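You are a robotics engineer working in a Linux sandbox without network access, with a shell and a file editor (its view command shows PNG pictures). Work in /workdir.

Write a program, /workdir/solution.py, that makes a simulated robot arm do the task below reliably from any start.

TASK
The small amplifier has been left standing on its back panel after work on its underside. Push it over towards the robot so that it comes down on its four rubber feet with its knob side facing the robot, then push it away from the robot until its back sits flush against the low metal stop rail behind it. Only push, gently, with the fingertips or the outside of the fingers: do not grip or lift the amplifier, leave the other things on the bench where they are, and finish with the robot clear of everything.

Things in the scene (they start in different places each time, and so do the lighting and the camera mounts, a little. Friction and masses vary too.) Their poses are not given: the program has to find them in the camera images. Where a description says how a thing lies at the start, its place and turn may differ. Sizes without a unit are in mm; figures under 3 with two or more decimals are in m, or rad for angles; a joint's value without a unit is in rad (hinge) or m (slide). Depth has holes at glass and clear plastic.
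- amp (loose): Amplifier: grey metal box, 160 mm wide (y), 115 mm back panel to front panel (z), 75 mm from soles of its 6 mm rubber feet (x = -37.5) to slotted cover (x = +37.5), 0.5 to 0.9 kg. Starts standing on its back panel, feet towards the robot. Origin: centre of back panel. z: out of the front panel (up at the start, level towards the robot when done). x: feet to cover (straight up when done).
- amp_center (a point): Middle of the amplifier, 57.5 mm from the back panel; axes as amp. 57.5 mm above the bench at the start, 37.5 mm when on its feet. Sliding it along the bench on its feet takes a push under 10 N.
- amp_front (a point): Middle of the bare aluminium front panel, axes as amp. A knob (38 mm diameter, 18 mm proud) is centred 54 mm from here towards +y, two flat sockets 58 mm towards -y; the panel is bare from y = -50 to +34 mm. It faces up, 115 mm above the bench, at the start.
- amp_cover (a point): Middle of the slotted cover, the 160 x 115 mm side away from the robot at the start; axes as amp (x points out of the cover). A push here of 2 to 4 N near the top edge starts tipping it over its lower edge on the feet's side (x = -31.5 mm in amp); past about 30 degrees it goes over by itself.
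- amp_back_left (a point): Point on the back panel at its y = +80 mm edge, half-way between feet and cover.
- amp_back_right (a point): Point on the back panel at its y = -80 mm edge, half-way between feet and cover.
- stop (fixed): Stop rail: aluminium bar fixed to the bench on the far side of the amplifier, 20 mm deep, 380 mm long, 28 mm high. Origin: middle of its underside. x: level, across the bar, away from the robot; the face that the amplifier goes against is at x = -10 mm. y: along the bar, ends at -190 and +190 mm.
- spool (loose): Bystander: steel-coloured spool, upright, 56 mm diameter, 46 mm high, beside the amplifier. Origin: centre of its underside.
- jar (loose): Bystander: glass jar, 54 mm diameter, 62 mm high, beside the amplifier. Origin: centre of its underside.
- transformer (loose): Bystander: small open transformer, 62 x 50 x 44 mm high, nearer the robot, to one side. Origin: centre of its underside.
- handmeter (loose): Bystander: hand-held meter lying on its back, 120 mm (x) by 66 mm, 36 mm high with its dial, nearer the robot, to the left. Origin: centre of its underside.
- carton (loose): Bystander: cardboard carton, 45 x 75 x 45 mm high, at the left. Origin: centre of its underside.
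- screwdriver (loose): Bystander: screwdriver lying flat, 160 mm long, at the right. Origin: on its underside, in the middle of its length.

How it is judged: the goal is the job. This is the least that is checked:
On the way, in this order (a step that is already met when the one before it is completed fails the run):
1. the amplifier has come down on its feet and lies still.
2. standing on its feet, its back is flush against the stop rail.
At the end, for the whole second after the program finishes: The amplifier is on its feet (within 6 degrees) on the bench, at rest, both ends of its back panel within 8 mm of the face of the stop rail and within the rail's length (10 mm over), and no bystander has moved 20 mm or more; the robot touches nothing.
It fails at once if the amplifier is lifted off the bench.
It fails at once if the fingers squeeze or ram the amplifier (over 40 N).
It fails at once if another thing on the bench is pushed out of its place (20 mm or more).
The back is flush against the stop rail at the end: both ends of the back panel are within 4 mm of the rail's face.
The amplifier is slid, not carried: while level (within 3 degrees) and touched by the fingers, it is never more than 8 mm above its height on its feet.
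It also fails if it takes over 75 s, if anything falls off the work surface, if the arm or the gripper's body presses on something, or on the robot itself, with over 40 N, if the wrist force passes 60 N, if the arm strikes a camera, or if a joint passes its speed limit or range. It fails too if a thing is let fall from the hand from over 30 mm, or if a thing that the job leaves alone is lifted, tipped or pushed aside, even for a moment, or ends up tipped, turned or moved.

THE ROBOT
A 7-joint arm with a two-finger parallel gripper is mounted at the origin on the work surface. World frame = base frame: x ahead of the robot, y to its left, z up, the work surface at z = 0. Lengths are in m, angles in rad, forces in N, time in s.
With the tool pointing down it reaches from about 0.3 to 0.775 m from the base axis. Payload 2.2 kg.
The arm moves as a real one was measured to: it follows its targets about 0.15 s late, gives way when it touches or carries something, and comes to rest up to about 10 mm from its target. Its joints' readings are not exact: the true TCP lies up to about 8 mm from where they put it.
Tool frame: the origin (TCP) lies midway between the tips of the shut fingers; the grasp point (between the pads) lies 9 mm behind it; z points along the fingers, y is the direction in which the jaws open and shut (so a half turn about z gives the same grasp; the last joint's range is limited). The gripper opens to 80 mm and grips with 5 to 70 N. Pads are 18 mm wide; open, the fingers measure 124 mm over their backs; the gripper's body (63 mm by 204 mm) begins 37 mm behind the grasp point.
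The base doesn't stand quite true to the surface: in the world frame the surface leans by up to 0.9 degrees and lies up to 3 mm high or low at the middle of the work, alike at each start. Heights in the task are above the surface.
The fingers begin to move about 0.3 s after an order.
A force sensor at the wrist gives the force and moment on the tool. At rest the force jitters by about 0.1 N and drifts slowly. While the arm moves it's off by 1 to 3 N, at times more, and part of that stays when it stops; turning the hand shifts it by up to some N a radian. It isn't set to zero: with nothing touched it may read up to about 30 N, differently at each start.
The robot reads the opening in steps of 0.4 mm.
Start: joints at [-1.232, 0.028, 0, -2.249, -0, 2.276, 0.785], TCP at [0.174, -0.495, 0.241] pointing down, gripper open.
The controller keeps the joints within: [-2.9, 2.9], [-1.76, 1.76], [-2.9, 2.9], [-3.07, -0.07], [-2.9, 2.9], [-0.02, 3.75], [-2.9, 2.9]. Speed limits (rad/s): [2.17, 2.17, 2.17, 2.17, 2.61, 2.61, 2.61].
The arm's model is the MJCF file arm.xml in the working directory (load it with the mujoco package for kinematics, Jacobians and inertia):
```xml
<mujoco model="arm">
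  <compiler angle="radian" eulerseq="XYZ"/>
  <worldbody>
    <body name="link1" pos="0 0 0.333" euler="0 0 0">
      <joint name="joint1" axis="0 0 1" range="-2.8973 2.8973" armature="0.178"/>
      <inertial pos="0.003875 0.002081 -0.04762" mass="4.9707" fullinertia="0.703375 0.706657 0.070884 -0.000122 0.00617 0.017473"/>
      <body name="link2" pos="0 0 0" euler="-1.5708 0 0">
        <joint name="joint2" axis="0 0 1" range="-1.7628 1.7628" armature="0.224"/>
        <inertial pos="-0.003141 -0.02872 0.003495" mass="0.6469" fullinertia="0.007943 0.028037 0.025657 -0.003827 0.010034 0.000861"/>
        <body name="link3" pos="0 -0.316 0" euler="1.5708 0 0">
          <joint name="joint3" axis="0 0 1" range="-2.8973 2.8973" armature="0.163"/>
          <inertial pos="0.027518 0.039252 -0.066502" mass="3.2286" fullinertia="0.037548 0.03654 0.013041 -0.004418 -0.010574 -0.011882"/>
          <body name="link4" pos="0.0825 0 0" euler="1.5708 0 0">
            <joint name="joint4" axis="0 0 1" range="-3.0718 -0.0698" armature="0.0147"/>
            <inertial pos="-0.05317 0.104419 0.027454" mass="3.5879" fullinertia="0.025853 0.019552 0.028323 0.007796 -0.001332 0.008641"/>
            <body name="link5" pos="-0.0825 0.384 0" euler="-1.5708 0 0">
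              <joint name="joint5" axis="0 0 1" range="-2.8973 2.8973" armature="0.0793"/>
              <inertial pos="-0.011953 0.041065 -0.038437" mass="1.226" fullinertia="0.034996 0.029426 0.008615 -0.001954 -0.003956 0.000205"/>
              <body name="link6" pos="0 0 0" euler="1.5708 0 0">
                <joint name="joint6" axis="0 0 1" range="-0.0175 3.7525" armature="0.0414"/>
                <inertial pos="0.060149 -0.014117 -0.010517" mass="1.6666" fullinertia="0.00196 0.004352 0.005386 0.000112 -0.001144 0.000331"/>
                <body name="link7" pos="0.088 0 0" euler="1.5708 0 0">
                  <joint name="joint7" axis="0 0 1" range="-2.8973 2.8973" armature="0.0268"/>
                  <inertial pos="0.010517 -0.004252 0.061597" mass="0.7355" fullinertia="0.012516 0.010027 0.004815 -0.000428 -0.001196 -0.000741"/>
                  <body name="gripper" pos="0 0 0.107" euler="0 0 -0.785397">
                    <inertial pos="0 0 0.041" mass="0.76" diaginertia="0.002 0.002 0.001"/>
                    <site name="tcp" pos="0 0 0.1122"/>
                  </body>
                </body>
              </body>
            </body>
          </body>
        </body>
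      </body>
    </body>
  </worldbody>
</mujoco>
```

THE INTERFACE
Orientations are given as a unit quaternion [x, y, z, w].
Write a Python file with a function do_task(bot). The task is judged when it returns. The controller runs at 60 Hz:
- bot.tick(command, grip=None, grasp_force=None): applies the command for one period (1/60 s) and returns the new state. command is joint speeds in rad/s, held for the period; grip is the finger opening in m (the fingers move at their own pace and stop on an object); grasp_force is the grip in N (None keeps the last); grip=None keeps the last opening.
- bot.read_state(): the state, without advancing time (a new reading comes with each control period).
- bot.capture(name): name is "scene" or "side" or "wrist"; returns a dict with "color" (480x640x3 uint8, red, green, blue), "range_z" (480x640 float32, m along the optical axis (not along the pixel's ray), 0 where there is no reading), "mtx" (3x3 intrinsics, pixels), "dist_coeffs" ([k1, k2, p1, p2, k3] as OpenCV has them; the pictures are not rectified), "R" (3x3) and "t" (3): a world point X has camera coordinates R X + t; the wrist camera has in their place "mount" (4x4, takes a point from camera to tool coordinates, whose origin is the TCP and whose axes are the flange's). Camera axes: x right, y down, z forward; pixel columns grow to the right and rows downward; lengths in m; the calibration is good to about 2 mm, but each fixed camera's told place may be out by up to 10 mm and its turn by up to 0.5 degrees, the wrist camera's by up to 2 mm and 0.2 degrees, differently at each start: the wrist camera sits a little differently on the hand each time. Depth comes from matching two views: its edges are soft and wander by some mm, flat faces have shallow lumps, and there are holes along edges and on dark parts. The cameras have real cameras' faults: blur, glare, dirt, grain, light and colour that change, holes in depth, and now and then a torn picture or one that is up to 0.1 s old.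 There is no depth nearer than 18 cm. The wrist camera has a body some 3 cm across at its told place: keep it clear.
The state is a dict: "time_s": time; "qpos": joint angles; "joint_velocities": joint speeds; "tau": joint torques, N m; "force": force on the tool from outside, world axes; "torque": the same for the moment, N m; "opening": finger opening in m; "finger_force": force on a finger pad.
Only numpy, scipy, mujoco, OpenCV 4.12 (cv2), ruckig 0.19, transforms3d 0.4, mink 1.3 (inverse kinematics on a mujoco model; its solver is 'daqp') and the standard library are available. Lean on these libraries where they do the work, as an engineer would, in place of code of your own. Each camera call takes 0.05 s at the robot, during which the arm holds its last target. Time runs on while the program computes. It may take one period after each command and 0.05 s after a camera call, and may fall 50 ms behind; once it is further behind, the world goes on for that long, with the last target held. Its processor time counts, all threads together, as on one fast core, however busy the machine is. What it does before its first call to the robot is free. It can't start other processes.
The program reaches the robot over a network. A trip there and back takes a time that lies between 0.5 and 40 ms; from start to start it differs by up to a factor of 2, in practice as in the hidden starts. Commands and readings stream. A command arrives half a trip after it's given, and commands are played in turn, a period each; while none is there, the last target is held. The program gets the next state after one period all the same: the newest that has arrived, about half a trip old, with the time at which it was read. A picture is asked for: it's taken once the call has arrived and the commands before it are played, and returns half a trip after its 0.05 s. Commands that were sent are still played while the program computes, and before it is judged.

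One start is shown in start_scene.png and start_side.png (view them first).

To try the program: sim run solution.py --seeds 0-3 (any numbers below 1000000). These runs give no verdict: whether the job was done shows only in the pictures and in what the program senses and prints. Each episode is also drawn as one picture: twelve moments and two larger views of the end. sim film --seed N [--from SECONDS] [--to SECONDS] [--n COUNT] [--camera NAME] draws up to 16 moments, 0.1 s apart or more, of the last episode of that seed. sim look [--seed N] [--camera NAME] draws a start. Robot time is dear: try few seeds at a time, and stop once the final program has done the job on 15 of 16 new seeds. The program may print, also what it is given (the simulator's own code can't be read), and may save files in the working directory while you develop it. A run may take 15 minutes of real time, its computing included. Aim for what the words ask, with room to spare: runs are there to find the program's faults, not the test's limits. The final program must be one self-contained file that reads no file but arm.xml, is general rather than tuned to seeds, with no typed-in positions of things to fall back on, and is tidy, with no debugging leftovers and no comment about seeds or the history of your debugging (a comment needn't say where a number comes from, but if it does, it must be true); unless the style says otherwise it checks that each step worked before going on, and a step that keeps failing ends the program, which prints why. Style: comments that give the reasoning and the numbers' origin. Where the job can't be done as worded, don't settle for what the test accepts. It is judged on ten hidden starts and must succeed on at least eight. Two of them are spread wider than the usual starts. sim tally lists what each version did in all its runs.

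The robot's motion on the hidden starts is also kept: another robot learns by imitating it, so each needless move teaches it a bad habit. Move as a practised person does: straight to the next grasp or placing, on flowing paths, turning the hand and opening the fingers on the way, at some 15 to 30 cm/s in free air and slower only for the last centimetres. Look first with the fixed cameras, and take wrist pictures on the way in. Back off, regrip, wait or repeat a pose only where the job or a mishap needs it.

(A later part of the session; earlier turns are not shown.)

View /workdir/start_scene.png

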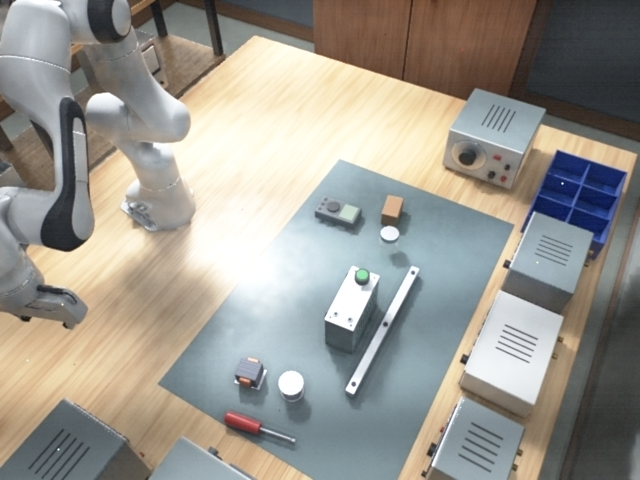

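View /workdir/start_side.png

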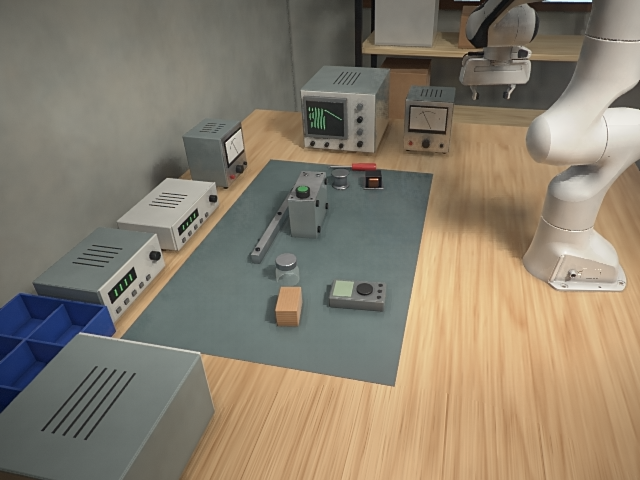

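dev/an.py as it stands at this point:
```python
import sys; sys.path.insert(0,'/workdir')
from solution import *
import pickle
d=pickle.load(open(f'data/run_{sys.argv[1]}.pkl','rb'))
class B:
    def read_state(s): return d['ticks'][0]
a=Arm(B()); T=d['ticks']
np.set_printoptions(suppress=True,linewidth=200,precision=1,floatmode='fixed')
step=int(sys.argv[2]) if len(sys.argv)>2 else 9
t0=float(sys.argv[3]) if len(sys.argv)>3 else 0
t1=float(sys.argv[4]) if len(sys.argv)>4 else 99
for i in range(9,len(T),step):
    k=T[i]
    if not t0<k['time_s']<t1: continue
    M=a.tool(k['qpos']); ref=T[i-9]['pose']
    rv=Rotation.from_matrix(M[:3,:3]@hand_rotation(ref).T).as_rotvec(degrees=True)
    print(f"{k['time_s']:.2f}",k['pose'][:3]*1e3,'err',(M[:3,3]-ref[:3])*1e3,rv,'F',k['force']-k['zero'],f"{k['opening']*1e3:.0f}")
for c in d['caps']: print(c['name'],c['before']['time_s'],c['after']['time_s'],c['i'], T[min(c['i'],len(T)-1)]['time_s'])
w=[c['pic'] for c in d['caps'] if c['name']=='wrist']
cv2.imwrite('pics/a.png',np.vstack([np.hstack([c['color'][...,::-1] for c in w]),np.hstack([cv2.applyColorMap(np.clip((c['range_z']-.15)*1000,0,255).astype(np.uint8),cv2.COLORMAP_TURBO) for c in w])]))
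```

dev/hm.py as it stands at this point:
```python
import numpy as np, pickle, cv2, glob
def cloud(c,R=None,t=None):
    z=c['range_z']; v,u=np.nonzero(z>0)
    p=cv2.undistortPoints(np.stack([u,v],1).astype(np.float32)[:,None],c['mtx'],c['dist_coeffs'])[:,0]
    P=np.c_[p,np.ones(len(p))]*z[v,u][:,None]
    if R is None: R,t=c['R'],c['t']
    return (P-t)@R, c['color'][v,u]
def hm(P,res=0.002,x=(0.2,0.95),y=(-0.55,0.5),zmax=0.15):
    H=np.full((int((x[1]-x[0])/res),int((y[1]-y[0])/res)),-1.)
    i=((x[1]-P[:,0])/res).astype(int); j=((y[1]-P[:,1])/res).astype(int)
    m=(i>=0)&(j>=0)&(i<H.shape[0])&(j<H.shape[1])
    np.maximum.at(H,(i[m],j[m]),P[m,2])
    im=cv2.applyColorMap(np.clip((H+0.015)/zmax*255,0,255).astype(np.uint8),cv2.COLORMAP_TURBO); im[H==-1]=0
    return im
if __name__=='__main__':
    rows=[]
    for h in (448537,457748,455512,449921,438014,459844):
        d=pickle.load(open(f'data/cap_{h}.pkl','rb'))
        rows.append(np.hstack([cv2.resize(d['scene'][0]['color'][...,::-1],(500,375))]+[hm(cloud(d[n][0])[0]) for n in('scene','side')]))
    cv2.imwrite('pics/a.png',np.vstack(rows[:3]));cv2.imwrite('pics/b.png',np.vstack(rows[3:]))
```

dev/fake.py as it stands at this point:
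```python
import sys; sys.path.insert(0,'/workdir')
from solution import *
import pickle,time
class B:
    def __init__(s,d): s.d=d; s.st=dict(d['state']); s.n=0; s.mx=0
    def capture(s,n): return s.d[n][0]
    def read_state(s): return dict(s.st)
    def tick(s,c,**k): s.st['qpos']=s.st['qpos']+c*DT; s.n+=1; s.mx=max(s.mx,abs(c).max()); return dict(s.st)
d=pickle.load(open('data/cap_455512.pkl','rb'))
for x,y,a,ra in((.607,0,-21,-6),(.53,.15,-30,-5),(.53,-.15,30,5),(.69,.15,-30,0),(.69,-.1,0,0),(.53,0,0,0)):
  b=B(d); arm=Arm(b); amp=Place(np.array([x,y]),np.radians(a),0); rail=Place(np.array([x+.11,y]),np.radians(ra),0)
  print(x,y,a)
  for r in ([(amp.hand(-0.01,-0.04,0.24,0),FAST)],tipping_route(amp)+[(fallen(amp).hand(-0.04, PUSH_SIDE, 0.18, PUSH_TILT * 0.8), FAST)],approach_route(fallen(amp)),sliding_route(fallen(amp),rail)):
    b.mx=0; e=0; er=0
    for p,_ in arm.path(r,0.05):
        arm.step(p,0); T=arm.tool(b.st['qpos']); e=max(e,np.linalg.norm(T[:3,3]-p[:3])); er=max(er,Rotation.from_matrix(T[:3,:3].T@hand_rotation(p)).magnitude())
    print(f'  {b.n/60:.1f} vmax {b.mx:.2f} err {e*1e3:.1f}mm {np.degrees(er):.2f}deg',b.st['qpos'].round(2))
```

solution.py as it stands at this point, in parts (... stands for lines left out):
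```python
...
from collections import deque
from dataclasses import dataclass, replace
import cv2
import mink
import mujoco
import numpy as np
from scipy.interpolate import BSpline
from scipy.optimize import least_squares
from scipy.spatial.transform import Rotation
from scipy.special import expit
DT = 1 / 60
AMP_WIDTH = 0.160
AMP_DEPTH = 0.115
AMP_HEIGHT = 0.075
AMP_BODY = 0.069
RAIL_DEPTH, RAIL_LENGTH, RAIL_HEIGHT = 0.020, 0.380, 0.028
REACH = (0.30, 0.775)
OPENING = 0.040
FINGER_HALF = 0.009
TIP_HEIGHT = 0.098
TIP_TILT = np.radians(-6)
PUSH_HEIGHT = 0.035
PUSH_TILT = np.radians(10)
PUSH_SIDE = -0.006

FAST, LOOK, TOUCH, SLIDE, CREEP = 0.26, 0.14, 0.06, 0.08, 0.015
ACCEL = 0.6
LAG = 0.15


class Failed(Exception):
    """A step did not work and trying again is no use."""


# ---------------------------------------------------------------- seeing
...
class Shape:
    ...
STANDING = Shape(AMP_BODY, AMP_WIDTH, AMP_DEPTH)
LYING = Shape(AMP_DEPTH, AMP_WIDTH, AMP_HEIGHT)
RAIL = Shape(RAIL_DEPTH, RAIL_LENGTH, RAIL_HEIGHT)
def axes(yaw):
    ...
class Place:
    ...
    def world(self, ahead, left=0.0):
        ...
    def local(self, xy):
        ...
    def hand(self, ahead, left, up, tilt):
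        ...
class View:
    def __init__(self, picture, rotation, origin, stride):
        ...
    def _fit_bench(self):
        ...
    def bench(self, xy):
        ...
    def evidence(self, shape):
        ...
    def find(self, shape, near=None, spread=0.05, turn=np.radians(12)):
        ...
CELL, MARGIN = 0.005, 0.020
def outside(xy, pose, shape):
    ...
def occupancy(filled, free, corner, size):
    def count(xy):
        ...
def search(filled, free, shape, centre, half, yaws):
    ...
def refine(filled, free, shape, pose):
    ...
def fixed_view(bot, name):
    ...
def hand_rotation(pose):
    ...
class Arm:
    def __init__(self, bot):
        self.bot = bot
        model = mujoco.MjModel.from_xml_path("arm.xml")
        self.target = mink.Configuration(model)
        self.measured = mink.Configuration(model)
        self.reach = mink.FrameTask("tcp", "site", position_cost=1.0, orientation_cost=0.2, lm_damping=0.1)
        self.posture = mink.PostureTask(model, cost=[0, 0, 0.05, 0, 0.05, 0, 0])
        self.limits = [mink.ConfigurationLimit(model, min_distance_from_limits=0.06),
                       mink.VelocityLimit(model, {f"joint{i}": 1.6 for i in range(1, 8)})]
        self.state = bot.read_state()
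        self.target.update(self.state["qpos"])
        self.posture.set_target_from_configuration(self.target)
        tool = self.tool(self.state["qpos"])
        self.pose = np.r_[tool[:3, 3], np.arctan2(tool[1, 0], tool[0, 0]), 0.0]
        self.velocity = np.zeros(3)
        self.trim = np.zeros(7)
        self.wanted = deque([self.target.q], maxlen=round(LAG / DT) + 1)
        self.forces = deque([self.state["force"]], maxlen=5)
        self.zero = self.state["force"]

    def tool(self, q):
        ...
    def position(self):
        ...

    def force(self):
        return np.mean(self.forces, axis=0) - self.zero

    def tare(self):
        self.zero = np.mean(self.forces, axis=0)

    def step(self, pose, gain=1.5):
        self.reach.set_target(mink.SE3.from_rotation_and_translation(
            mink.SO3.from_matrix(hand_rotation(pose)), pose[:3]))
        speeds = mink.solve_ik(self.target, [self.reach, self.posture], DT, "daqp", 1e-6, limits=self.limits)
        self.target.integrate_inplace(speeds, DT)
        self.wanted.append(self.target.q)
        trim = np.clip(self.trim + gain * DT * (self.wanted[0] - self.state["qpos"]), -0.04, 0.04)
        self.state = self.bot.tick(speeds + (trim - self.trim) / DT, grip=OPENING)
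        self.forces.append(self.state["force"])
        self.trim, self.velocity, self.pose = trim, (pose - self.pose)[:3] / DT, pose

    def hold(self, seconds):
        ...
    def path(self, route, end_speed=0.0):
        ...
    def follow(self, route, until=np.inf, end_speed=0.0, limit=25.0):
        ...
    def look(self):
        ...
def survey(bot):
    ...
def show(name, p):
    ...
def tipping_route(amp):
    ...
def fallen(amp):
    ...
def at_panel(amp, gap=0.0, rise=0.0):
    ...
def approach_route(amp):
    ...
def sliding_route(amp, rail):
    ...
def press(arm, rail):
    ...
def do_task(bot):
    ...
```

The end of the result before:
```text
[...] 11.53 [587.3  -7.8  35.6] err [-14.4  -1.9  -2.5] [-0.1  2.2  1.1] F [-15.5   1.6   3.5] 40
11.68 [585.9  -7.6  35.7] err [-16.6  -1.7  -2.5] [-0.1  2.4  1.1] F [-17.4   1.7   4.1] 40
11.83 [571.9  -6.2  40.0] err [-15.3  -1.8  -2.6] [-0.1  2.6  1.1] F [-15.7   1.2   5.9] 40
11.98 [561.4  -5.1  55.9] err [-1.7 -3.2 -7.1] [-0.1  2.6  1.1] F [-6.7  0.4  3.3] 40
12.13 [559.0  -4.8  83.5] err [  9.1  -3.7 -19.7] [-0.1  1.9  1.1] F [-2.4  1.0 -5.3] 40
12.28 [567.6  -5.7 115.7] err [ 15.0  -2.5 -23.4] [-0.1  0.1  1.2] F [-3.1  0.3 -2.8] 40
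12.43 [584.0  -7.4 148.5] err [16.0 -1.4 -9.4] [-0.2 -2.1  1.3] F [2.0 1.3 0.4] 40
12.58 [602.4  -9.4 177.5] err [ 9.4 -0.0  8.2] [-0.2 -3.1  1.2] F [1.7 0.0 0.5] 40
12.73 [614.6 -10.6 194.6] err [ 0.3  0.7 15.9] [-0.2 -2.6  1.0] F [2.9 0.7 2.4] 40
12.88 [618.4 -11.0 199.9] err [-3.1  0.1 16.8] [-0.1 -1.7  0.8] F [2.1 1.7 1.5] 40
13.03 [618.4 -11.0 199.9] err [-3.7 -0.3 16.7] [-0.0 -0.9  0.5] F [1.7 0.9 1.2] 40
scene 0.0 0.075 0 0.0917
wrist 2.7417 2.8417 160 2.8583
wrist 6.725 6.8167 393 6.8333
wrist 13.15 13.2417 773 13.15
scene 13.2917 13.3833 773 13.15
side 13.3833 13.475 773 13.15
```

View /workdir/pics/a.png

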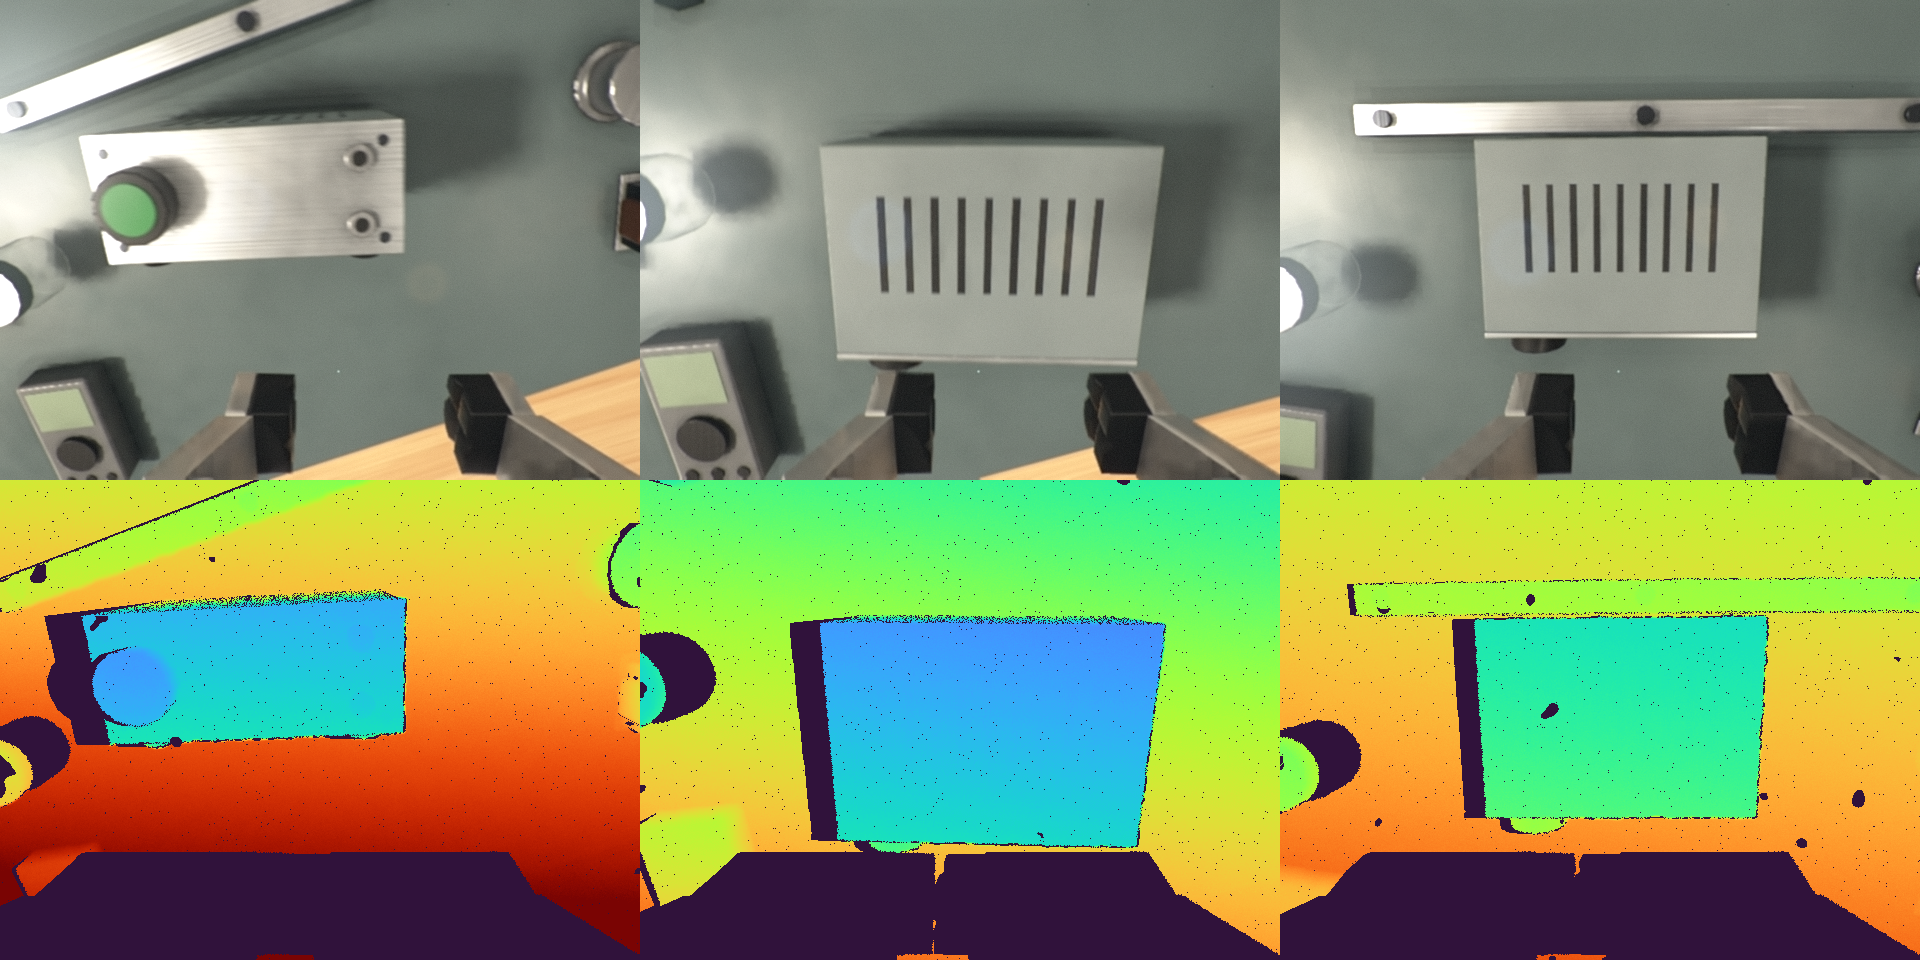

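```bash
cd /workdir; sim film --seed 2 --from 11.3 --to 12.5 --n 12 --camera side; cat > dev/id.py <<'E'
import sys; sys.path.insert(0,'/workdir')
from solution import *
import pickle
from scipy.signal import savgol_filter
np.set_printoptions(suppress=True,linewidth=200,precision=4)
d=pickle.load(open(f'data/run_{sys.argv[1]}.pkl','rb')); T=d['ticks']
t=np.array([k['time_s'] for k in T]); q=np.array([k['qpos'] for k in T]); cmd=np.array([k['cmd'] for k in T]); tau=np.array([k['tau'] for k in T])
qt=d['caps'][0]['before']['qpos']+np.cumsum(cmd,0)*DT
tt=np.arange(t[0],t[-1],DT)
# hold during gaps
tq=[];vq=[]
for i in range(len(t)):
    if i and t[i]-t[i-1]>2.2*DT: tq.append(t[i]-DT); vq.append(qt[i-1])
    tq.append(t[i]); vq.append(qt[i])
vq=np.array(vq)
Q=np.array([np.interp(tt,t,c) for c in q.T]).T; QT=np.array([np.interp(tt,tq,c) for c in vq.T]).T
V=savgol_filter(Q,9,3,1,DT,axis=0); A=savgol_filter(Q,13,3,2,DT,axis=0)
m=tt<10.4
W=1400;H=220; img=np.full((H*5,W,3),255,np.uint8)
for r,j in enumerate((0,1,3,5,6)):
    e=QT[:,j]-Q[:,j]
    X=np.c_[V[:,j],np.tanh(V[:,j]/0.01),A[:,j],np.ones(len(tt))]
    c=np.linalg.lstsq(X[m],e[m],rcond=None)[0]; print(j+1,'lag,fric,acc,off',c,'rms',np.std(e[m]-X[m]@c))
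    sc=H/2/abs(e).max()
    for y,col in((0*e,(0,0,0)),(e,(255,0,0)),(X@c,(0,0,255)),(V[:,j]*c[0],(0,160,0))):
        cv2.polylines(img,[np.c_[tt*100,r*H+H/2-y*sc].astype(np.int32)],False,col)
    cv2.putText(img,f'j{j+1} {abs(e).max():.3f}',(5,r*H+20),0,.6,(0,0,0))
cv2.imwrite('pics/b.png',img)
print(np.unique(np.diff(t).round(3),return_counts=True))
E
python dev/id.py 455512; ls pics
```

View /workdir/pics/b.png

```text
picture: /workdir/pics/part_0_2.png
1 lag,fric,acc,off [ 0.2088  0.0175  0.0119 -0.0025] rms 0.007796828827845303
2 lag,fric,acc,off [ 0.1987  0.0259  0.0285 -0.0066] rms 0.013010645276847982
4 lag,fric,acc,off [ 0.2084  0.0313  0.0245 -0.0014] rms 0.019590672927077103
6 lag,fric,acc,off [0.2264 0.027  0.0195 0.0019] rms 0.01762610684007966
7 lag,fric,acc,off [ 0.1811  0.0172  0.0185 -0.0072] rms 0.00839433917732599
(array([0.017, 0.108, 0.117]), array([770,   1,   1]))
a.png
b.png
film_7_2.png
part_0_2.png
```

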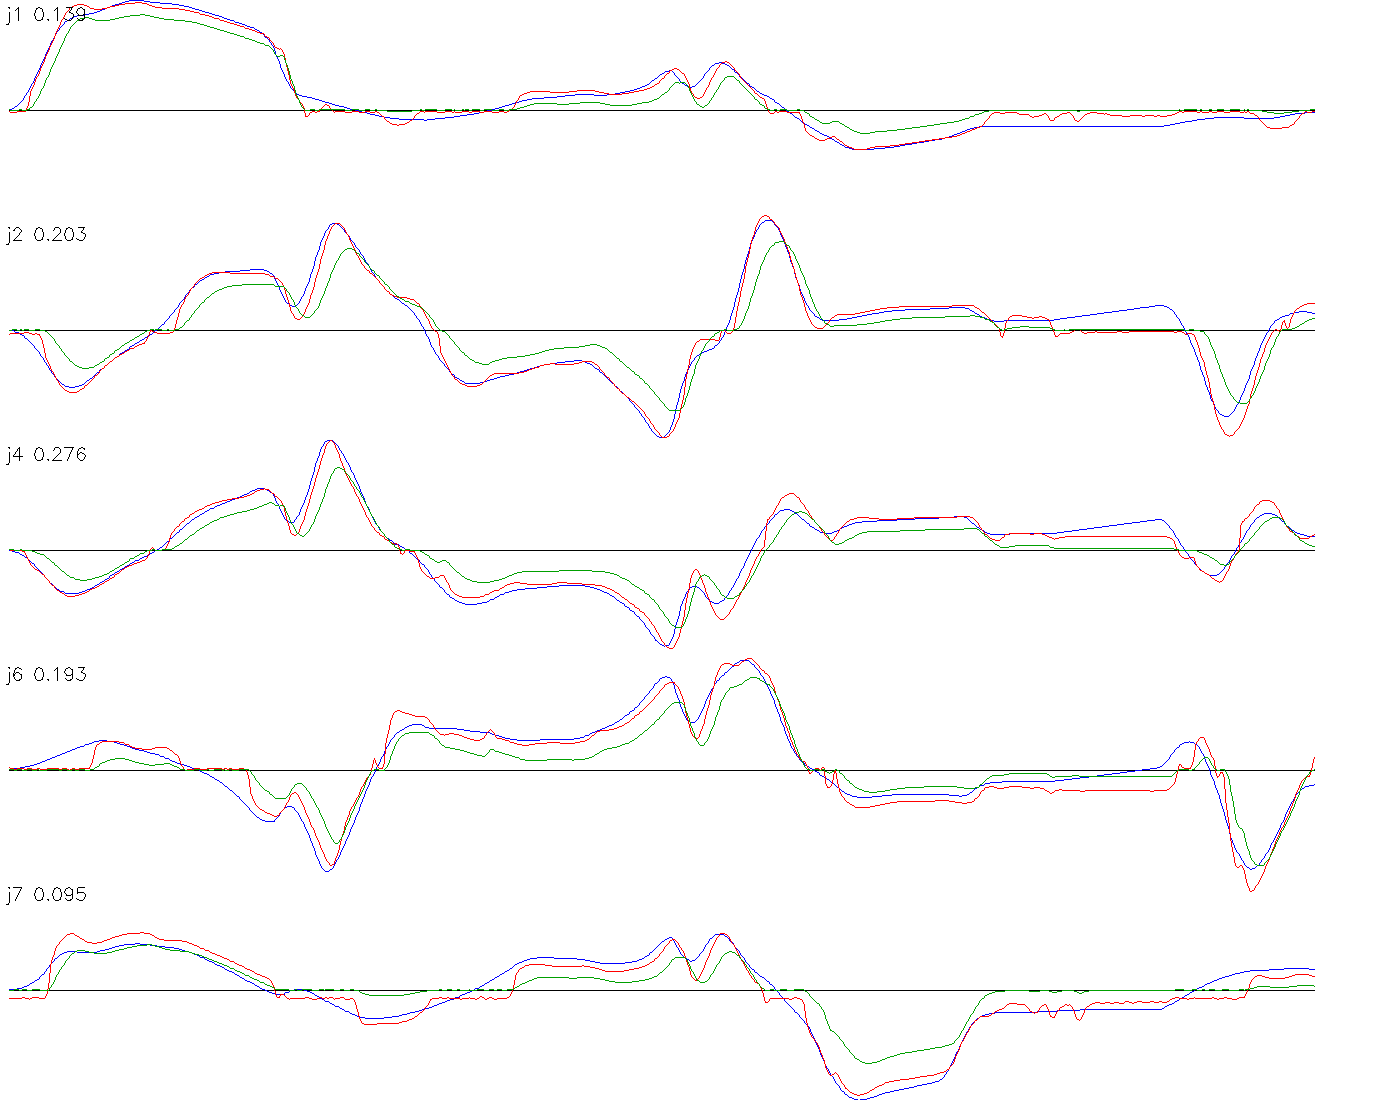

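View /workdir/pics/part_0_2.png

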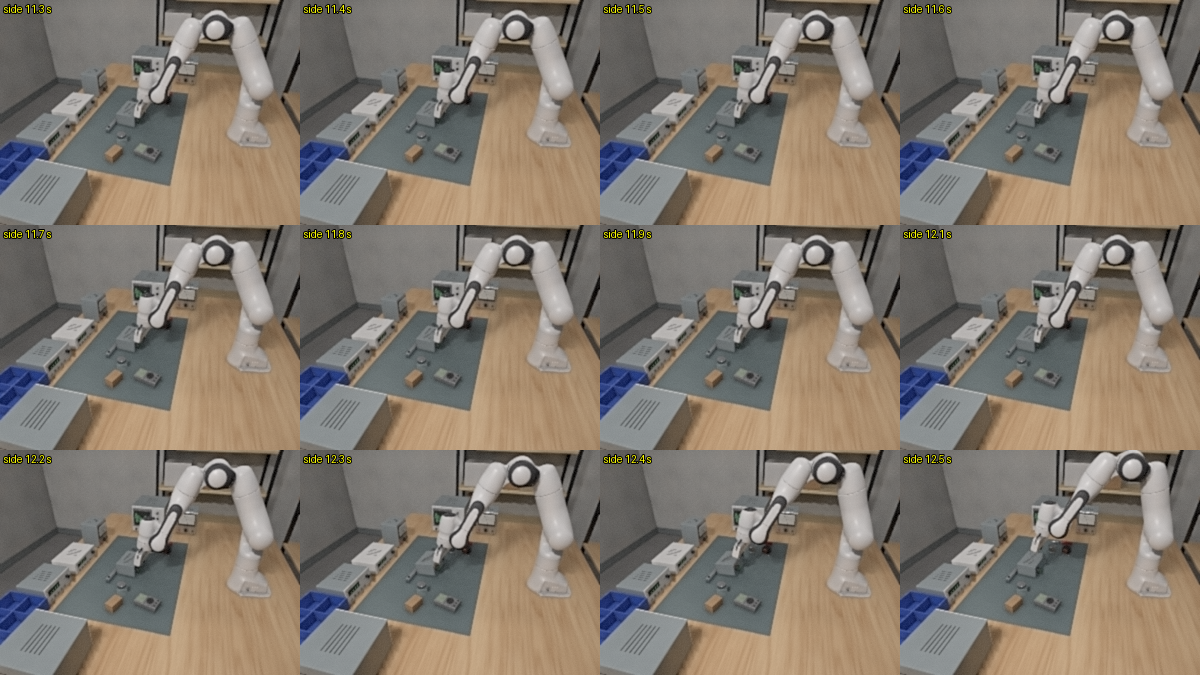

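```bash
cd /workdir; cat > dev/id2.py <<'E'
exec(open('dev/id.py').read().split('W=1400')[0])
model=mujoco.MjModel.from_xml_path('arm.xml'); data=mujoco.MjData(model)
TAU=np.array([np.interp(tt,t,c) for c in tau.T]).T
G=[];ID=[];J=[]
for a,b,c in zip(Q,V,A):
    data.qpos[:]=a;data.qvel[:]=0;data.qacc[:]=0;mujoco.mj_inverse(model,data);g=data.qfrc_inverse.copy();G.append(g)
    data.qvel[:]=b;data.qacc[:]=c;mujoco.mj_inverse(model,data);ID.append(data.qfrc_inverse-g)
    j=np.zeros((6,7));mujoco.mj_jacSite(model,data,j[:3],j[3:],0);J.append(j)
G,ID,J=map(np.array,(G,ID,J))
Ff=np.array([np.interp(tt,t,c) for c in np.array([k['force']-T[0]['force'] for k in T]).T]).T
for j in range(7):
    X=np.c_[ID[:,j],np.tanh(V[:,j]/0.01),V[:,j],np.ones(len(tt))]; y=(TAU-G)[:,j]
    c=np.linalg.lstsq(X[m],y[m],rcond=None)[0]; print(j+1,c,np.std(y[m]-X[m]@c),np.std(y[m]))
from scipy.signal import lfilter
for dl in (0,1,2,3,4,5,6,7,8):
  for tf in (0,0.03,0.06,0.1):
    QD=np.array([np.interp(tt-dl*DT,tt,c) for c in QT.T]).T
    if tf: al=np.exp(-DT/tf); QD=lfilter([1-al],[1,-al],QD-QD[0],axis=0)+QD[0]
    E=QD-Q
    cols=[]
    for x in (E,-V):
        cols.append(np.einsum('nki,nkj,nj->ni',J[:,:3],J[:,:3],x)); cols.append(np.einsum('nki,nkj,nj->ni',J[:,3:],J[:,3:],x))
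        for j in range(7): z=np.zeros_like(x); z[:,j]=x[:,j]; cols.append(z)
    X=np.stack(cols,-1).reshape(-1,len(cols)); y=(TAU-G-(TAU-G)[0]).ravel()
    c=np.linalg.lstsq(X,y,rcond=None)[0]; print(dl,tf,f'{np.std(y-X@c):.3f}',c.round(1))
E
python dev/id2.py 455512
```

```text
1 [ 1.1307  1.3067  0.2594 -0.3877] 0.3851027486801415 1.305891762800234
2 [ 1.0121  0.5326  2.4792 -1.0329] 0.7340959159937962 1.9264093983880772
3 [ 1.1705  0.8229 -2.012  -0.3115] 0.48923835976132773 1.0454201348508168
4 [ 1.1     1.8897 -1.6657  1.1231] 0.8610690588988142 1.7339267507799196
5 [     1.2585    733.0809 -73273.7         0.1114] 0.16840519179459382 0.17286062992663936
6 [2.708  0.2983 0.7735 0.4061] 0.3258216044833211 0.5816721009450052
7 [ 2.0811  0.4111 -0.2578 -0.0206] 0.10855947616162402 0.325587582061737
0 0 0.677 [355.8  11.4  51.   16.1  43.2  16.3  24.   20.1  11.9  43.8   3.3  13.2   2.    3.4   4.3 -11.    3.4   2.5]
0 0.03 0.584 [400.9   9.2  55.6  21.1  44.7  17.6  29.9  24.4  13.8  43.5   2.6  13.1   3.    3.9   4.6 -10.8   4.    2.5]
0 0.06 0.482 [450.4   6.4  58.9  29.   46.3  19.3  40.1  29.7  16.2  38.7   1.8  12.1   4.2   4.3   4.9 -10.    4.3   2.4]
0 0.1 0.401 [486.3   4.1  61.2  38.9  45.7  21.9  52.5  33.9  18.7  25.5   1.4   9.8   5.    4.9   4.9  -8.5   3.8   2. ]
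1 0 0.604 [392.    9.8  54.7  19.9  44.3  17.2  28.1  23.5  13.3  44.3   2.7  13.2   2.8   3.7   4.5 -10.9   3.9   2.5]
1 0.03 0.510 [438.5   7.2  58.   26.2  45.9  18.4  35.8  28.1  15.4  42.6   2.   12.7   3.9   4.1   4.8 -10.2   4.3   2.5]
1 0.06 0.414 [485.8   4.3  59.8  35.6  47.4  19.7  47.3  33.1  17.7  35.6   1.4  11.3   5.2   4.4   4.9  -8.8   4.4   2.2]
1 0.1 0.358 [513.9   2.4  61.2  45.9  46.1  22.1  59.6  36.3  20.   20.1   1.2   8.8   5.6   4.8   4.8  -7.1   3.5   1.8]
2 0 0.528 [429.9   7.7  57.4  24.8  45.5  17.9  33.6  27.2  14.9  43.8   2.2  12.9   3.7   4.    4.7 -10.3   4.3   2.5]
2 0.03 0.437 [476.    5.   59.3  32.5  47.2  18.9  42.7  31.8  16.9  40.4   1.6  12.    4.9   4.2   4.9  -9.    4.6   2.4]
2 0.06 0.357 [519.3   2.3  59.7  43.   48.5  19.7  54.8  36.   19.   31.2   1.1  10.2   6.1   4.3   4.9  -7.2   4.3   2. ]
2 0.1 0.336 [537.6   1.   60.7  52.8  46.   22.   65.8  38.1  21.   13.6   1.    7.6   6.    4.6   4.6  -5.7   3.1   1.5]
3 0 0.453 [468.2   5.5  59.   30.8  46.9  18.5  40.2  30.9  16.5  42.1   1.7  12.3   4.7   4.1   4.9  -9.    4.6   2.4]
3 0.03 0.373 [512.1   2.8  59.6  39.8  48.5  18.9  50.   35.1  18.3  36.9   1.2  11.1   6.    4.1   5.   -7.3   4.6   2.2]
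3 0.06 0.321 [549.8   0.6  58.9  51.1  49.2  19.   61.8  38.4  20.2  25.5   0.8   9.1   6.9   4.    4.7  -5.5   4.    1.8]
3 0.1 0.343 [556.4  -0.   60.   59.2  45.5  21.5  70.4  39.1  21.8   6.2   0.9   6.4   6.1   4.2   4.3  -4.2   2.6   1.2]
4 0 0.386 [505.3   3.3  59.6  37.9  48.2  18.6  47.4  34.3  17.9  39.    1.2  11.4   5.8   4.    5.   -7.2   4.7   2.3]
4 0.03 0.328 [545.4   1.   58.9  48.1  49.6  18.4  57.1  37.8  19.5  31.8   0.9  10.    7.    3.8   4.8  -5.4   4.4   2. ]
4 0.06 0.315 [576.4  -0.7  57.7  59.1  49.5  17.8  67.6  39.9  21.1  18.6   0.7   7.9   7.5   3.5   4.4  -3.7   3.5   1.5]
4 0.1 0.376 [569.2  -0.6  59.2  64.3  44.3  20.9  72.7  39.4  22.3  -1.8   0.9   5.1   5.9   3.8   3.9  -3.    1.9   0.8]
5 0 0.335 [539.9   1.4  59.1  46.1  49.5  18.2  54.5  37.2  19.2  34.3   0.9  10.4   6.9   3.8   4.9  -5.4   4.5   2. ]
5 0.03 0.314 [575.   -0.4  57.6  56.7  50.4  17.1  63.1  39.7  20.5  25.4   0.7   8.8   7.8   3.3   4.5  -3.6   4.    1.7]
5 0.06 0.342 [598.2  -1.6  56.3  66.2  49.1  16.   71.4  40.7  21.6  10.7   0.7   6.7   7.6   2.9   3.9  -2.2   2.9   1.2]
5 0.1 0.427 [574.8  -0.6  58.6  67.3  42.5  20.3  72.2  38.9  22.5 -10.1   0.9   3.9   5.2   3.2   3.5  -2.    1.2   0.5]
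6 0 0.315 [570.8  -0.2  57.9  54.8  50.3  17.1  60.7  39.3  20.2  28.3   0.7   9.2   7.8   3.3   4.6  -3.6   4.2   1.8]
6 0.03 0.336 [600.1  -1.4  55.9  64.7  50.4  15.1  67.3  40.7  21.1  17.9   0.6   7.6   8.3   2.6   4.   -1.9   3.4   1.4]
6 0.06 0.391 [614.1  -1.9  54.9  71.4  48.   13.9  72.6  40.7  21.9   2.1   0.7   5.4   7.3   2.1   3.4  -1.    2.1   0.8]
6 0.1 0.488 [572.4  -0.2  58.3  67.9  40.2  20.2  68.7  37.8  22.4 -18.5   1.    2.7   4.2   2.5   3.   -1.4   0.5   0.2]
7 0 0.333 [597.1  -1.2  56.2  63.2  50.7  15.1  65.1  40.5  20.8  21.    0.6   8.    8.4   2.6   4.1  -2.    3.6   1.4]
7 0.03 0.386 [619.7  -1.8  54.2  71.2  49.8  12.5  68.9  40.9  21.3   9.4   0.6   6.3   8.2   1.7   3.5  -0.6   2.7   1. ]
7 0.06 0.453 [622.7  -1.8  53.8  74.   46.1  12.   70.7  39.9  21.9  -6.9   0.7   4.2   6.5   1.2   2.9  -0.2   1.4   0.4]
7 0.1 0.551 [561.7   0.7  58.4  65.9  37.4  20.7  62.4  36.1  22.  -26.5   1.    1.4   3.    1.8   2.6  -1.   -0.2  -0.2]
8 0 0.382 [618.   -1.6  54.3  70.3  50.2  12.5  67.   40.9  21.1  12.7   0.6   6.7   8.5   1.7   3.6  -0.9   2.9   1.1]
8 0.03 0.451 [632.8  -1.8  52.6  75.1  48.2   9.8  67.5  40.3  21.3   0.4   0.6   5.1   7.6   0.6   2.9   0.3   1.9   0.6]
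8 0.06 0.518 [623.2  -1.3  53.1  73.5  43.6  10.6  65.8  38.6  21.6 -16.1   0.8   3.    5.3   0.2   2.4   0.3   0.7   0.1]
8 0.1 0.613 [543.1   1.9  58.9  61.6  34.3  22.1  53.8  34.   21.5 -33.9   1.    0.2   1.8   1.2   2.1  -0.7  -0.8  -0.5]
```

```bash
cd /workdir; cat > dev/plant.py <<'E'
import numpy as np, mujoco
class Plant:
    """x: kx,kr,dx,dr,kq(7),kd(7),fric(7),delay,filt"""
    def __init__(s,x,q0):
        s.x=x; s.m=mujoco.MjModel.from_xml_path('/workdir/arm.xml'); s.m.opt.gravity[:]=0; s.m.opt.timestep=1/240
        s.m.opt.integrator=mujoco.mjtIntegrator.mjINT_IMPLICITFAST
        s.m.dof_damping[:]=x[11:18]; s.m.dof_frictionloss[:]=x[18:25]
        s.m.dof_solimp[:,:2]=0.999; s.m.dof_solref[:,0]=0.01
        s.d=mujoco.MjData(s.m); s.d.qpos[:]=q0; mujoco.mj_forward(s.m,s.d); s.f=q0.copy(); s.J=np.zeros((6,7))
        s.Kx=np.repeat(x[:2],3); s.Dx=np.repeat(x[2:4],3); s.hist=[q0.copy()]*60
    def step(s,qt,F=np.zeros(3)):
        x=s.x; last=s.hist[-1]
        for k in range(4):
            s.hist.append(last+(qt-last)*(k+1)/4)
            n=x[25]*240; i=int(n); u=s.hist[-1-i]*(1-(n-i))+s.hist[-2-i]*(n-i)
            s.f+=(u-s.f)*(1-np.exp(-1/240/x[26]))
            mujoco.mj_jacSite(s.m,s.d,s.J[:3],s.J[3:],0); e=s.f-s.d.qpos
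            s.d.qfrc_applied[:]=x[4:11]*e+s.J.T@(s.Kx*(s.J@e)-s.Dx*(s.J@s.d.qvel))+s.J[:3].T@F
            mujoco.mj_step(s.m,s.d)
        return s.d.qpos.copy()
E
cat > dev/id3.py <<'E'
exec(open('dev/id.py').read().split('W=1400')[0])
sys.path.insert(0,'dev'); from plant import Plant
Ff=np.array([np.interp(tt,t,c) for c in np.array([k['force']-T[0]['force'] for k in T]).T]).T
Ff[(tt<8.3)|(tt>12.4)]=0
x0=np.r_[500,10,37,2,[40,30,50,25,35,25,10],[4,6,5,5,3,2,1],[1.2,1.2,1,1.3,.5,.5,.35],0.03,0.03]
def simu(z):
    p=Plant(x0*np.exp(z),Q[0]); return np.array([p.step(a,f) for a,f in zip(QT,Ff)])
def res(z): return np.r_[((simu(z)-Q)*[1,1,1,1,1,.6,.4])[::3].ravel(),0.006*z]
r=least_squares(res,np.zeros(len(x0)),diff_step=None,jac=lambda z:np.array([(res(z+0.02*e)-res(z-0.02*e))/0.04 for e in np.eye(len(z))]).T,max_nfev=14)
x=x0*np.exp(r.x); print(x); print(np.std(simu(r.x)-Q,0)); np.save('dev/plant.npy',x)
E
time python dev/id3.py 455512
```

```text
[624.6648   6.2057  32.0612   1.043   44.4219  41.7597  40.9229  24.8413 272.527   27.7079   7.4304   6.5021   7.2514   7.6067   5.2009   2.6196   3.0062   0.8267   0.9033   1.6646   0.7225   0.392
   0.5605   0.5898   0.2001   0.0726   0.0369]
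[0.0009 0.0028 0.0009 0.0034 0.0003 0.0059 0.001 ]

real	1m22.789s
user	1m26.553s
sys	0m0.408s
```

```bash
cd /workdir; python - <<'E'
s=open('solution.py').read()
a=s.index('    def step(self, pose'); b=s.index('    def hold(')
s=s[:a]+'''    def lead(self, acceleration):
        model, data = self.target.model, self.target.data
        jacobian = self.target.get_frame_jacobian("tcp", "site")
        torque = np.zeros(7)
        mujoco.mj_mulM(model, data, torque, acceleration * KM)
        torque += (np.diag(JOINT_DAMPING) + jacobian.T * HAND_DAMPING @ jacobian) @ self.speeds * KD
        torque += JOINT_FRICTION * np.tanh(self.speeds / V0)
        return np.linalg.solve(np.diag(JOINT_STIFFNESS) + jacobian.T * HAND_STIFFNESS @ jacobian, torque)

    def step(self, pose, gain=None):
        gain = GAIN if gain is None else gain
        self.reach.set_target(mink.SE3.from_rotation_and_translation(
            mink.SO3.from_matrix(hand_rotation(pose)), pose[:3]))
        speeds = mink.solve_ik(self.target, [self.reach, self.posture], DT, "daqp", 1e-6, limits=self.limits)
        self.target.integrate_inplace(speeds, DT)
        mujoco.mj_makeM(self.target.model, self.target.data)
        acceleration = (self.target.q - self.smooth) / SMOOTH ** 2 - 2 * self.speeds / SMOOTH
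        self.speeds += acceleration * DT
        self.smooth = self.smooth + self.speeds * DT
        self.wanted.append(self.smooth)
        error = self.wanted[0] - self.state["qpos"]
        self.trim = np.clip(self.trim + gain * DT * error, -0.04, 0.04)
        self.ahead += (self.lead(acceleration) + KP * error - self.ahead) * AL
        command = np.clip((self.smooth + self.ahead + self.trim - self.sent) / DT, -1.9, 1.9)
        self.sent += command * DT
        self.state = self.bot.tick(command, grip=OPENING)
        self.forces.append(self.state["force"])
        self.velocity, self.pose = (pose - self.pose)[:3] / DT, pose

'''+s[b:]
s=s.replace('''        self.trim = np.zeros(7)
''','''        self.smooth, self.sent = self.target.q, self.target.q
        self.speeds, self.ahead, self.trim = np.zeros((3, 7))
''')
s=s.replace('LAG = 0.15\n','''LAG = 0.13
SMOOTH = 0.06
KM, KD, V0, GAIN, KP, AL = 1, 1, 0.02, 1.0, 0.0, 0.5
JOINT_STIFFNESS = np.array([44, 42, 41, 25, 35, 28, 7.5])
JOINT_DAMPING = np.array([6.5, 7.3, 7.6, 5.2, 2.6, 3.0, 0.8])
JOINT_FRICTION = np.array([0.9, 1.6, 0.0, 0.4, 0.0, 0.55, 0.2])
HAND_STIFFNESS = np.repeat([620, 6], 3)
HAND_DAMPING = np.repeat([32, 1], 3)
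''')
open('solution.py','w').write(s)
E
cat > dev/fake2.py <<'E'
import sys; sys.path[:0]=['/workdir','/workdir/dev']
import solution as S
from solution import *
from plant import Plant
import pickle
np.set_printoptions(suppress=True,linewidth=200,precision=1,floatmode='fixed')
d=pickle.load(open('data/cap_455512.pkl','rb')); X=np.load('dev/plant.npy'); X[8]=35
class B:
    def __init__(s,x): s.st=dict(d['state']); s.qt=s.st['qpos'].copy(); s.p=Plant(x,s.qt); s.log=[]
    def read_state(s): return dict(s.st)
    def wait(s):
        for _ in range(6): s.st['qpos']=s.p.step(s.qt)
    def tick(s,c,**k):
        s.qt=s.qt+c*DT; s.st['qpos']=s.p.step(s.qt); s.log.append((s.arm.tool(s.st['qpos']),s.arm.pose,c)); return dict(s.st)
def run(x):
    b=B(x); arm=b.arm=Arm(b); amp=Place(np.array([.61,0]),-.35,0); rail=Place(np.array([.70,0]),-.1,0); down=fallen(amp)
    arm.follow([(amp.hand(-0.01,-0.04,0.24,0),FAST)],end_speed=LOOK); b.wait()
    arm.follow(tipping_route(amp)+[(down.hand(0.0, PUSH_SIDE, 0.185, PUSH_TILT / 2), FAST),(down.hand(-0.04, PUSH_SIDE, 0.185, PUSH_TILT * 0.8), FAST)], end_speed=LOOK); b.wait()
    arm.follow(approach_route(down),end_speed=TOUCH); arm.follow(sliding_route(down,rail),end_speed=CREEP); arm.hold(.6)
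    P=np.array([l[0][:3,3] for l in b.log]); R=np.array([l[1] for l in b.log]); C=np.array([l[2] for l in b.log])
    D=np.linalg.norm(P[:,None]-R[None,:,:3],axis=2); dev=D.min(1)*1e3; low=P[:,2]<0.125
    ang=np.array([Rotation.from_matrix(l[0][:3,:3].T@hand_rotation(R[k])).magnitude() for l,k in zip(b.log,D.argmin(1))])*57.3
    return f'max {dev.max():.1f} low max {dev[low].max():.1f} rms {np.sqrt((dev[low]**2).mean()):.1f} ang {ang[low].max():.1f} end {1e3*(P[-1]-R[-1,:3])} cmd {abs(C).max():.2f} dcmd {abs(np.diff(C,axis=0)).max():.2f} {np.std(np.diff(C,axis=0)):.3f}'
if __name__=='__main__':
  X2=X.copy(); X2[18:25]*=1.4; X2[25]+=0.02
  X3=X.copy(); X3[18:25]*=.6; X3[25]-=0.02
  for par in [(0,0,1e3,0,0,.5,.2),(1,1,.02,0,0,.5,.13),(1,1,.02,1,0,.5,.13),(1,1,.02,1,0,.3,.15),(1,1,.02,1,.5,.3,.15),(1,1,.04,1,.5,.3,.15),(0.5,.5,.03,1,0,.3,.18),(0,0,.03,1,0,.3,.23),(1,1,.02,0,1,.3,.15),(1,1,.02,2,0,.3,.15)]:
    S.KM,S.KD,S.V0,S.GAIN,S.KP,S.AL,S.LAG=par; print(par)
    for x in (X,X2,X3): print('   ',run(x))
E
python dev/fake2.py
```

```text
(0, 0, 1000.0, 0, 0, 0.5, 0.2)
    max 9.6 low max 6.3 rms 4.5 ang 1.8 end [-2.4  1.5  3.7] cmd 1.02 dcmd 0.05 0.009
    max 11.9 low max 8.2 rms 5.8 ang 2.2 end [-3.4  2.4  5.3] cmd 1.02 dcmd 0.05 0.009
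    max 7.3 low max 4.6 rms 3.3 ang 1.4 end [-1.4  0.6  2.1] cmd 1.02 dcmd 0.05 0.009
(1, 1, 0.02, 0, 0, 0.5, 0.13)
    max 3.9 low max 2.8 rms 1.0 ang 0.3 end [-0.2  0.6  0.0] cmd 1.41 dcmd 0.57 0.030
    max 5.1 low max 3.3 rms 1.9 ang 0.6 end [-1.2  1.7  1.7] cmd 1.41 dcmd 0.57 0.030
    max 4.1 low max 3.1 rms 1.5 ang 0.5 end [ 0.7 -0.4 -1.6] cmd 1.41 dcmd 0.57 0.030
(1, 1, 0.02, 1, 0, 0.5, 0.13)
    max 7.8 low max 5.2 rms 1.9 ang 0.4 end [-0.9  1.1 -0.1] cmd 1.42 dcmd 0.57 0.030
    max 5.1 low max 3.8 rms 1.3 ang 0.6 end [-0.2  0.4 -0.5] cmd 1.43 dcmd 0.57 0.030
    max 13.4 low max 9.4 rms 3.8 ang 0.8 end [-1.6  1.8  0.3] cmd 1.41 dcmd 0.57 0.030
(1, 1, 0.02, 1, 0, 0.3, 0.15)
    max 11.3 low max 6.1 rms 2.7 ang 0.5 end [-1.1  1.4 -0.1] cmd 1.40 dcmd 0.37 0.022
    max 6.8 low max 3.9 rms 1.4 ang 0.6 end [-0.4  0.7 -0.5] cmd 1.41 dcmd 0.37 0.022
    max 16.7 low max 8.9 rms 4.4 ang 1.0 end [-1.9  2.1  0.3] cmd 1.39 dcmd 0.37 0.022
(1, 1, 0.02, 1, 0.5, 0.3, 0.15)
    max 13.3 low max 5.3 rms 2.3 ang 0.3 end [-1.0  1.0 -0.2] cmd 1.49 dcmd 0.91 0.035
    max 9.8 low max 4.2 rms 1.7 ang 0.6 end [-0.4  1.0 -0.2] cmd 1.53 dcmd 0.94 0.035
    max 15.6 low max 8.3 rms 3.8 ang 0.6 end [-1.1  1.2  0.2] cmd 1.43 dcmd 0.86 0.034
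(1, 1, 0.04, 1, 0.5, 0.3, 0.15)
    max 13.4 low max 5.3 rms 2.4 ang 0.4 end [-1.1  1.3  0.1] cmd 1.49 dcmd 0.91 0.033
    max 9.8 low max 4.2 rms 1.7 ang 0.7 end [-0.5  1.4 -0.0] cmd 1.53 dcmd 0.94 0.034
    max 15.6 low max 8.3 rms 3.8 ang 0.6 end [-1.2  1.4  0.4] cmd 1.43 dcmd 0.86 0.032
(0.5, 0.5, 0.03, 1, 0, 0.3, 0.18)
    max 10.5 low max 5.6 rms 2.1 ang 0.7 end [-1.4  1.2 -0.0] cmd 1.18 dcmd 0.29 0.016
    max 6.8 low max 4.8 rms 1.6 ang 1.1 end [-0.6  0.3 -0.5] cmd 1.19 dcmd 0.29 0.016
    max 15.2 low max 8.0 rms 4.0 ang 0.8 end [-2.1  2.5  0.4] cmd 1.17 dcmd 0.29 0.016
(0, 0, 0.03, 1, 0, 0.3, 0.23)
    max 14.0 low max 9.0 rms 3.0 ang 1.3 end [-1.9  2.3 -0.2] cmd 1.04 dcmd 0.27 0.014
    max 9.8 low max 6.8 rms 2.4 ang 1.7 end [-1.1  0.9 -0.6] cmd 1.05 dcmd 0.27 0.014
    max 18.2 low max 10.6 rms 4.6 ang 0.9 end [-2.6  3.0  0.2] cmd 1.03 dcmd 0.27 0.014
(1, 1, 0.02, 0, 1, 0.3, 0.15)
    max 12.5 low max 9.9 rms 3.1 ang 1.1 end [ 0.5  0.3 -0.9] cmd 1.55 dcmd 1.51 0.051
    max 14.9 low max 14.9 rms 4.9 ang 1.3 end [-1.4  1.1  1.1] cmd 1.66 dcmd 1.61 0.055
    max 11.5 low max 8.3 rms 2.7 ang 0.9 end [ 0.3 -0.0 -1.3] cmd 1.41 dcmd 1.53 0.051
(1, 1, 0.02, 2, 0, 0.3, 0.15)
    max 12.0 low max 7.6 rms 3.3 ang 1.2 end [-1.8  0.6 -0.3] cmd 1.42 dcmd 0.37 0.023
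    max 8.5 low max 5.0 rms 1.8 ang 0.7 end [-0.5  0.8 -0.5] cmd 1.42 dcmd 0.37 0.023
    max 17.0 low max 10.0 rms 5.0 ang 1.6 end [-2.9  1.2 -0.1] cmd 1.41 dcmd 0.37 0.023
```

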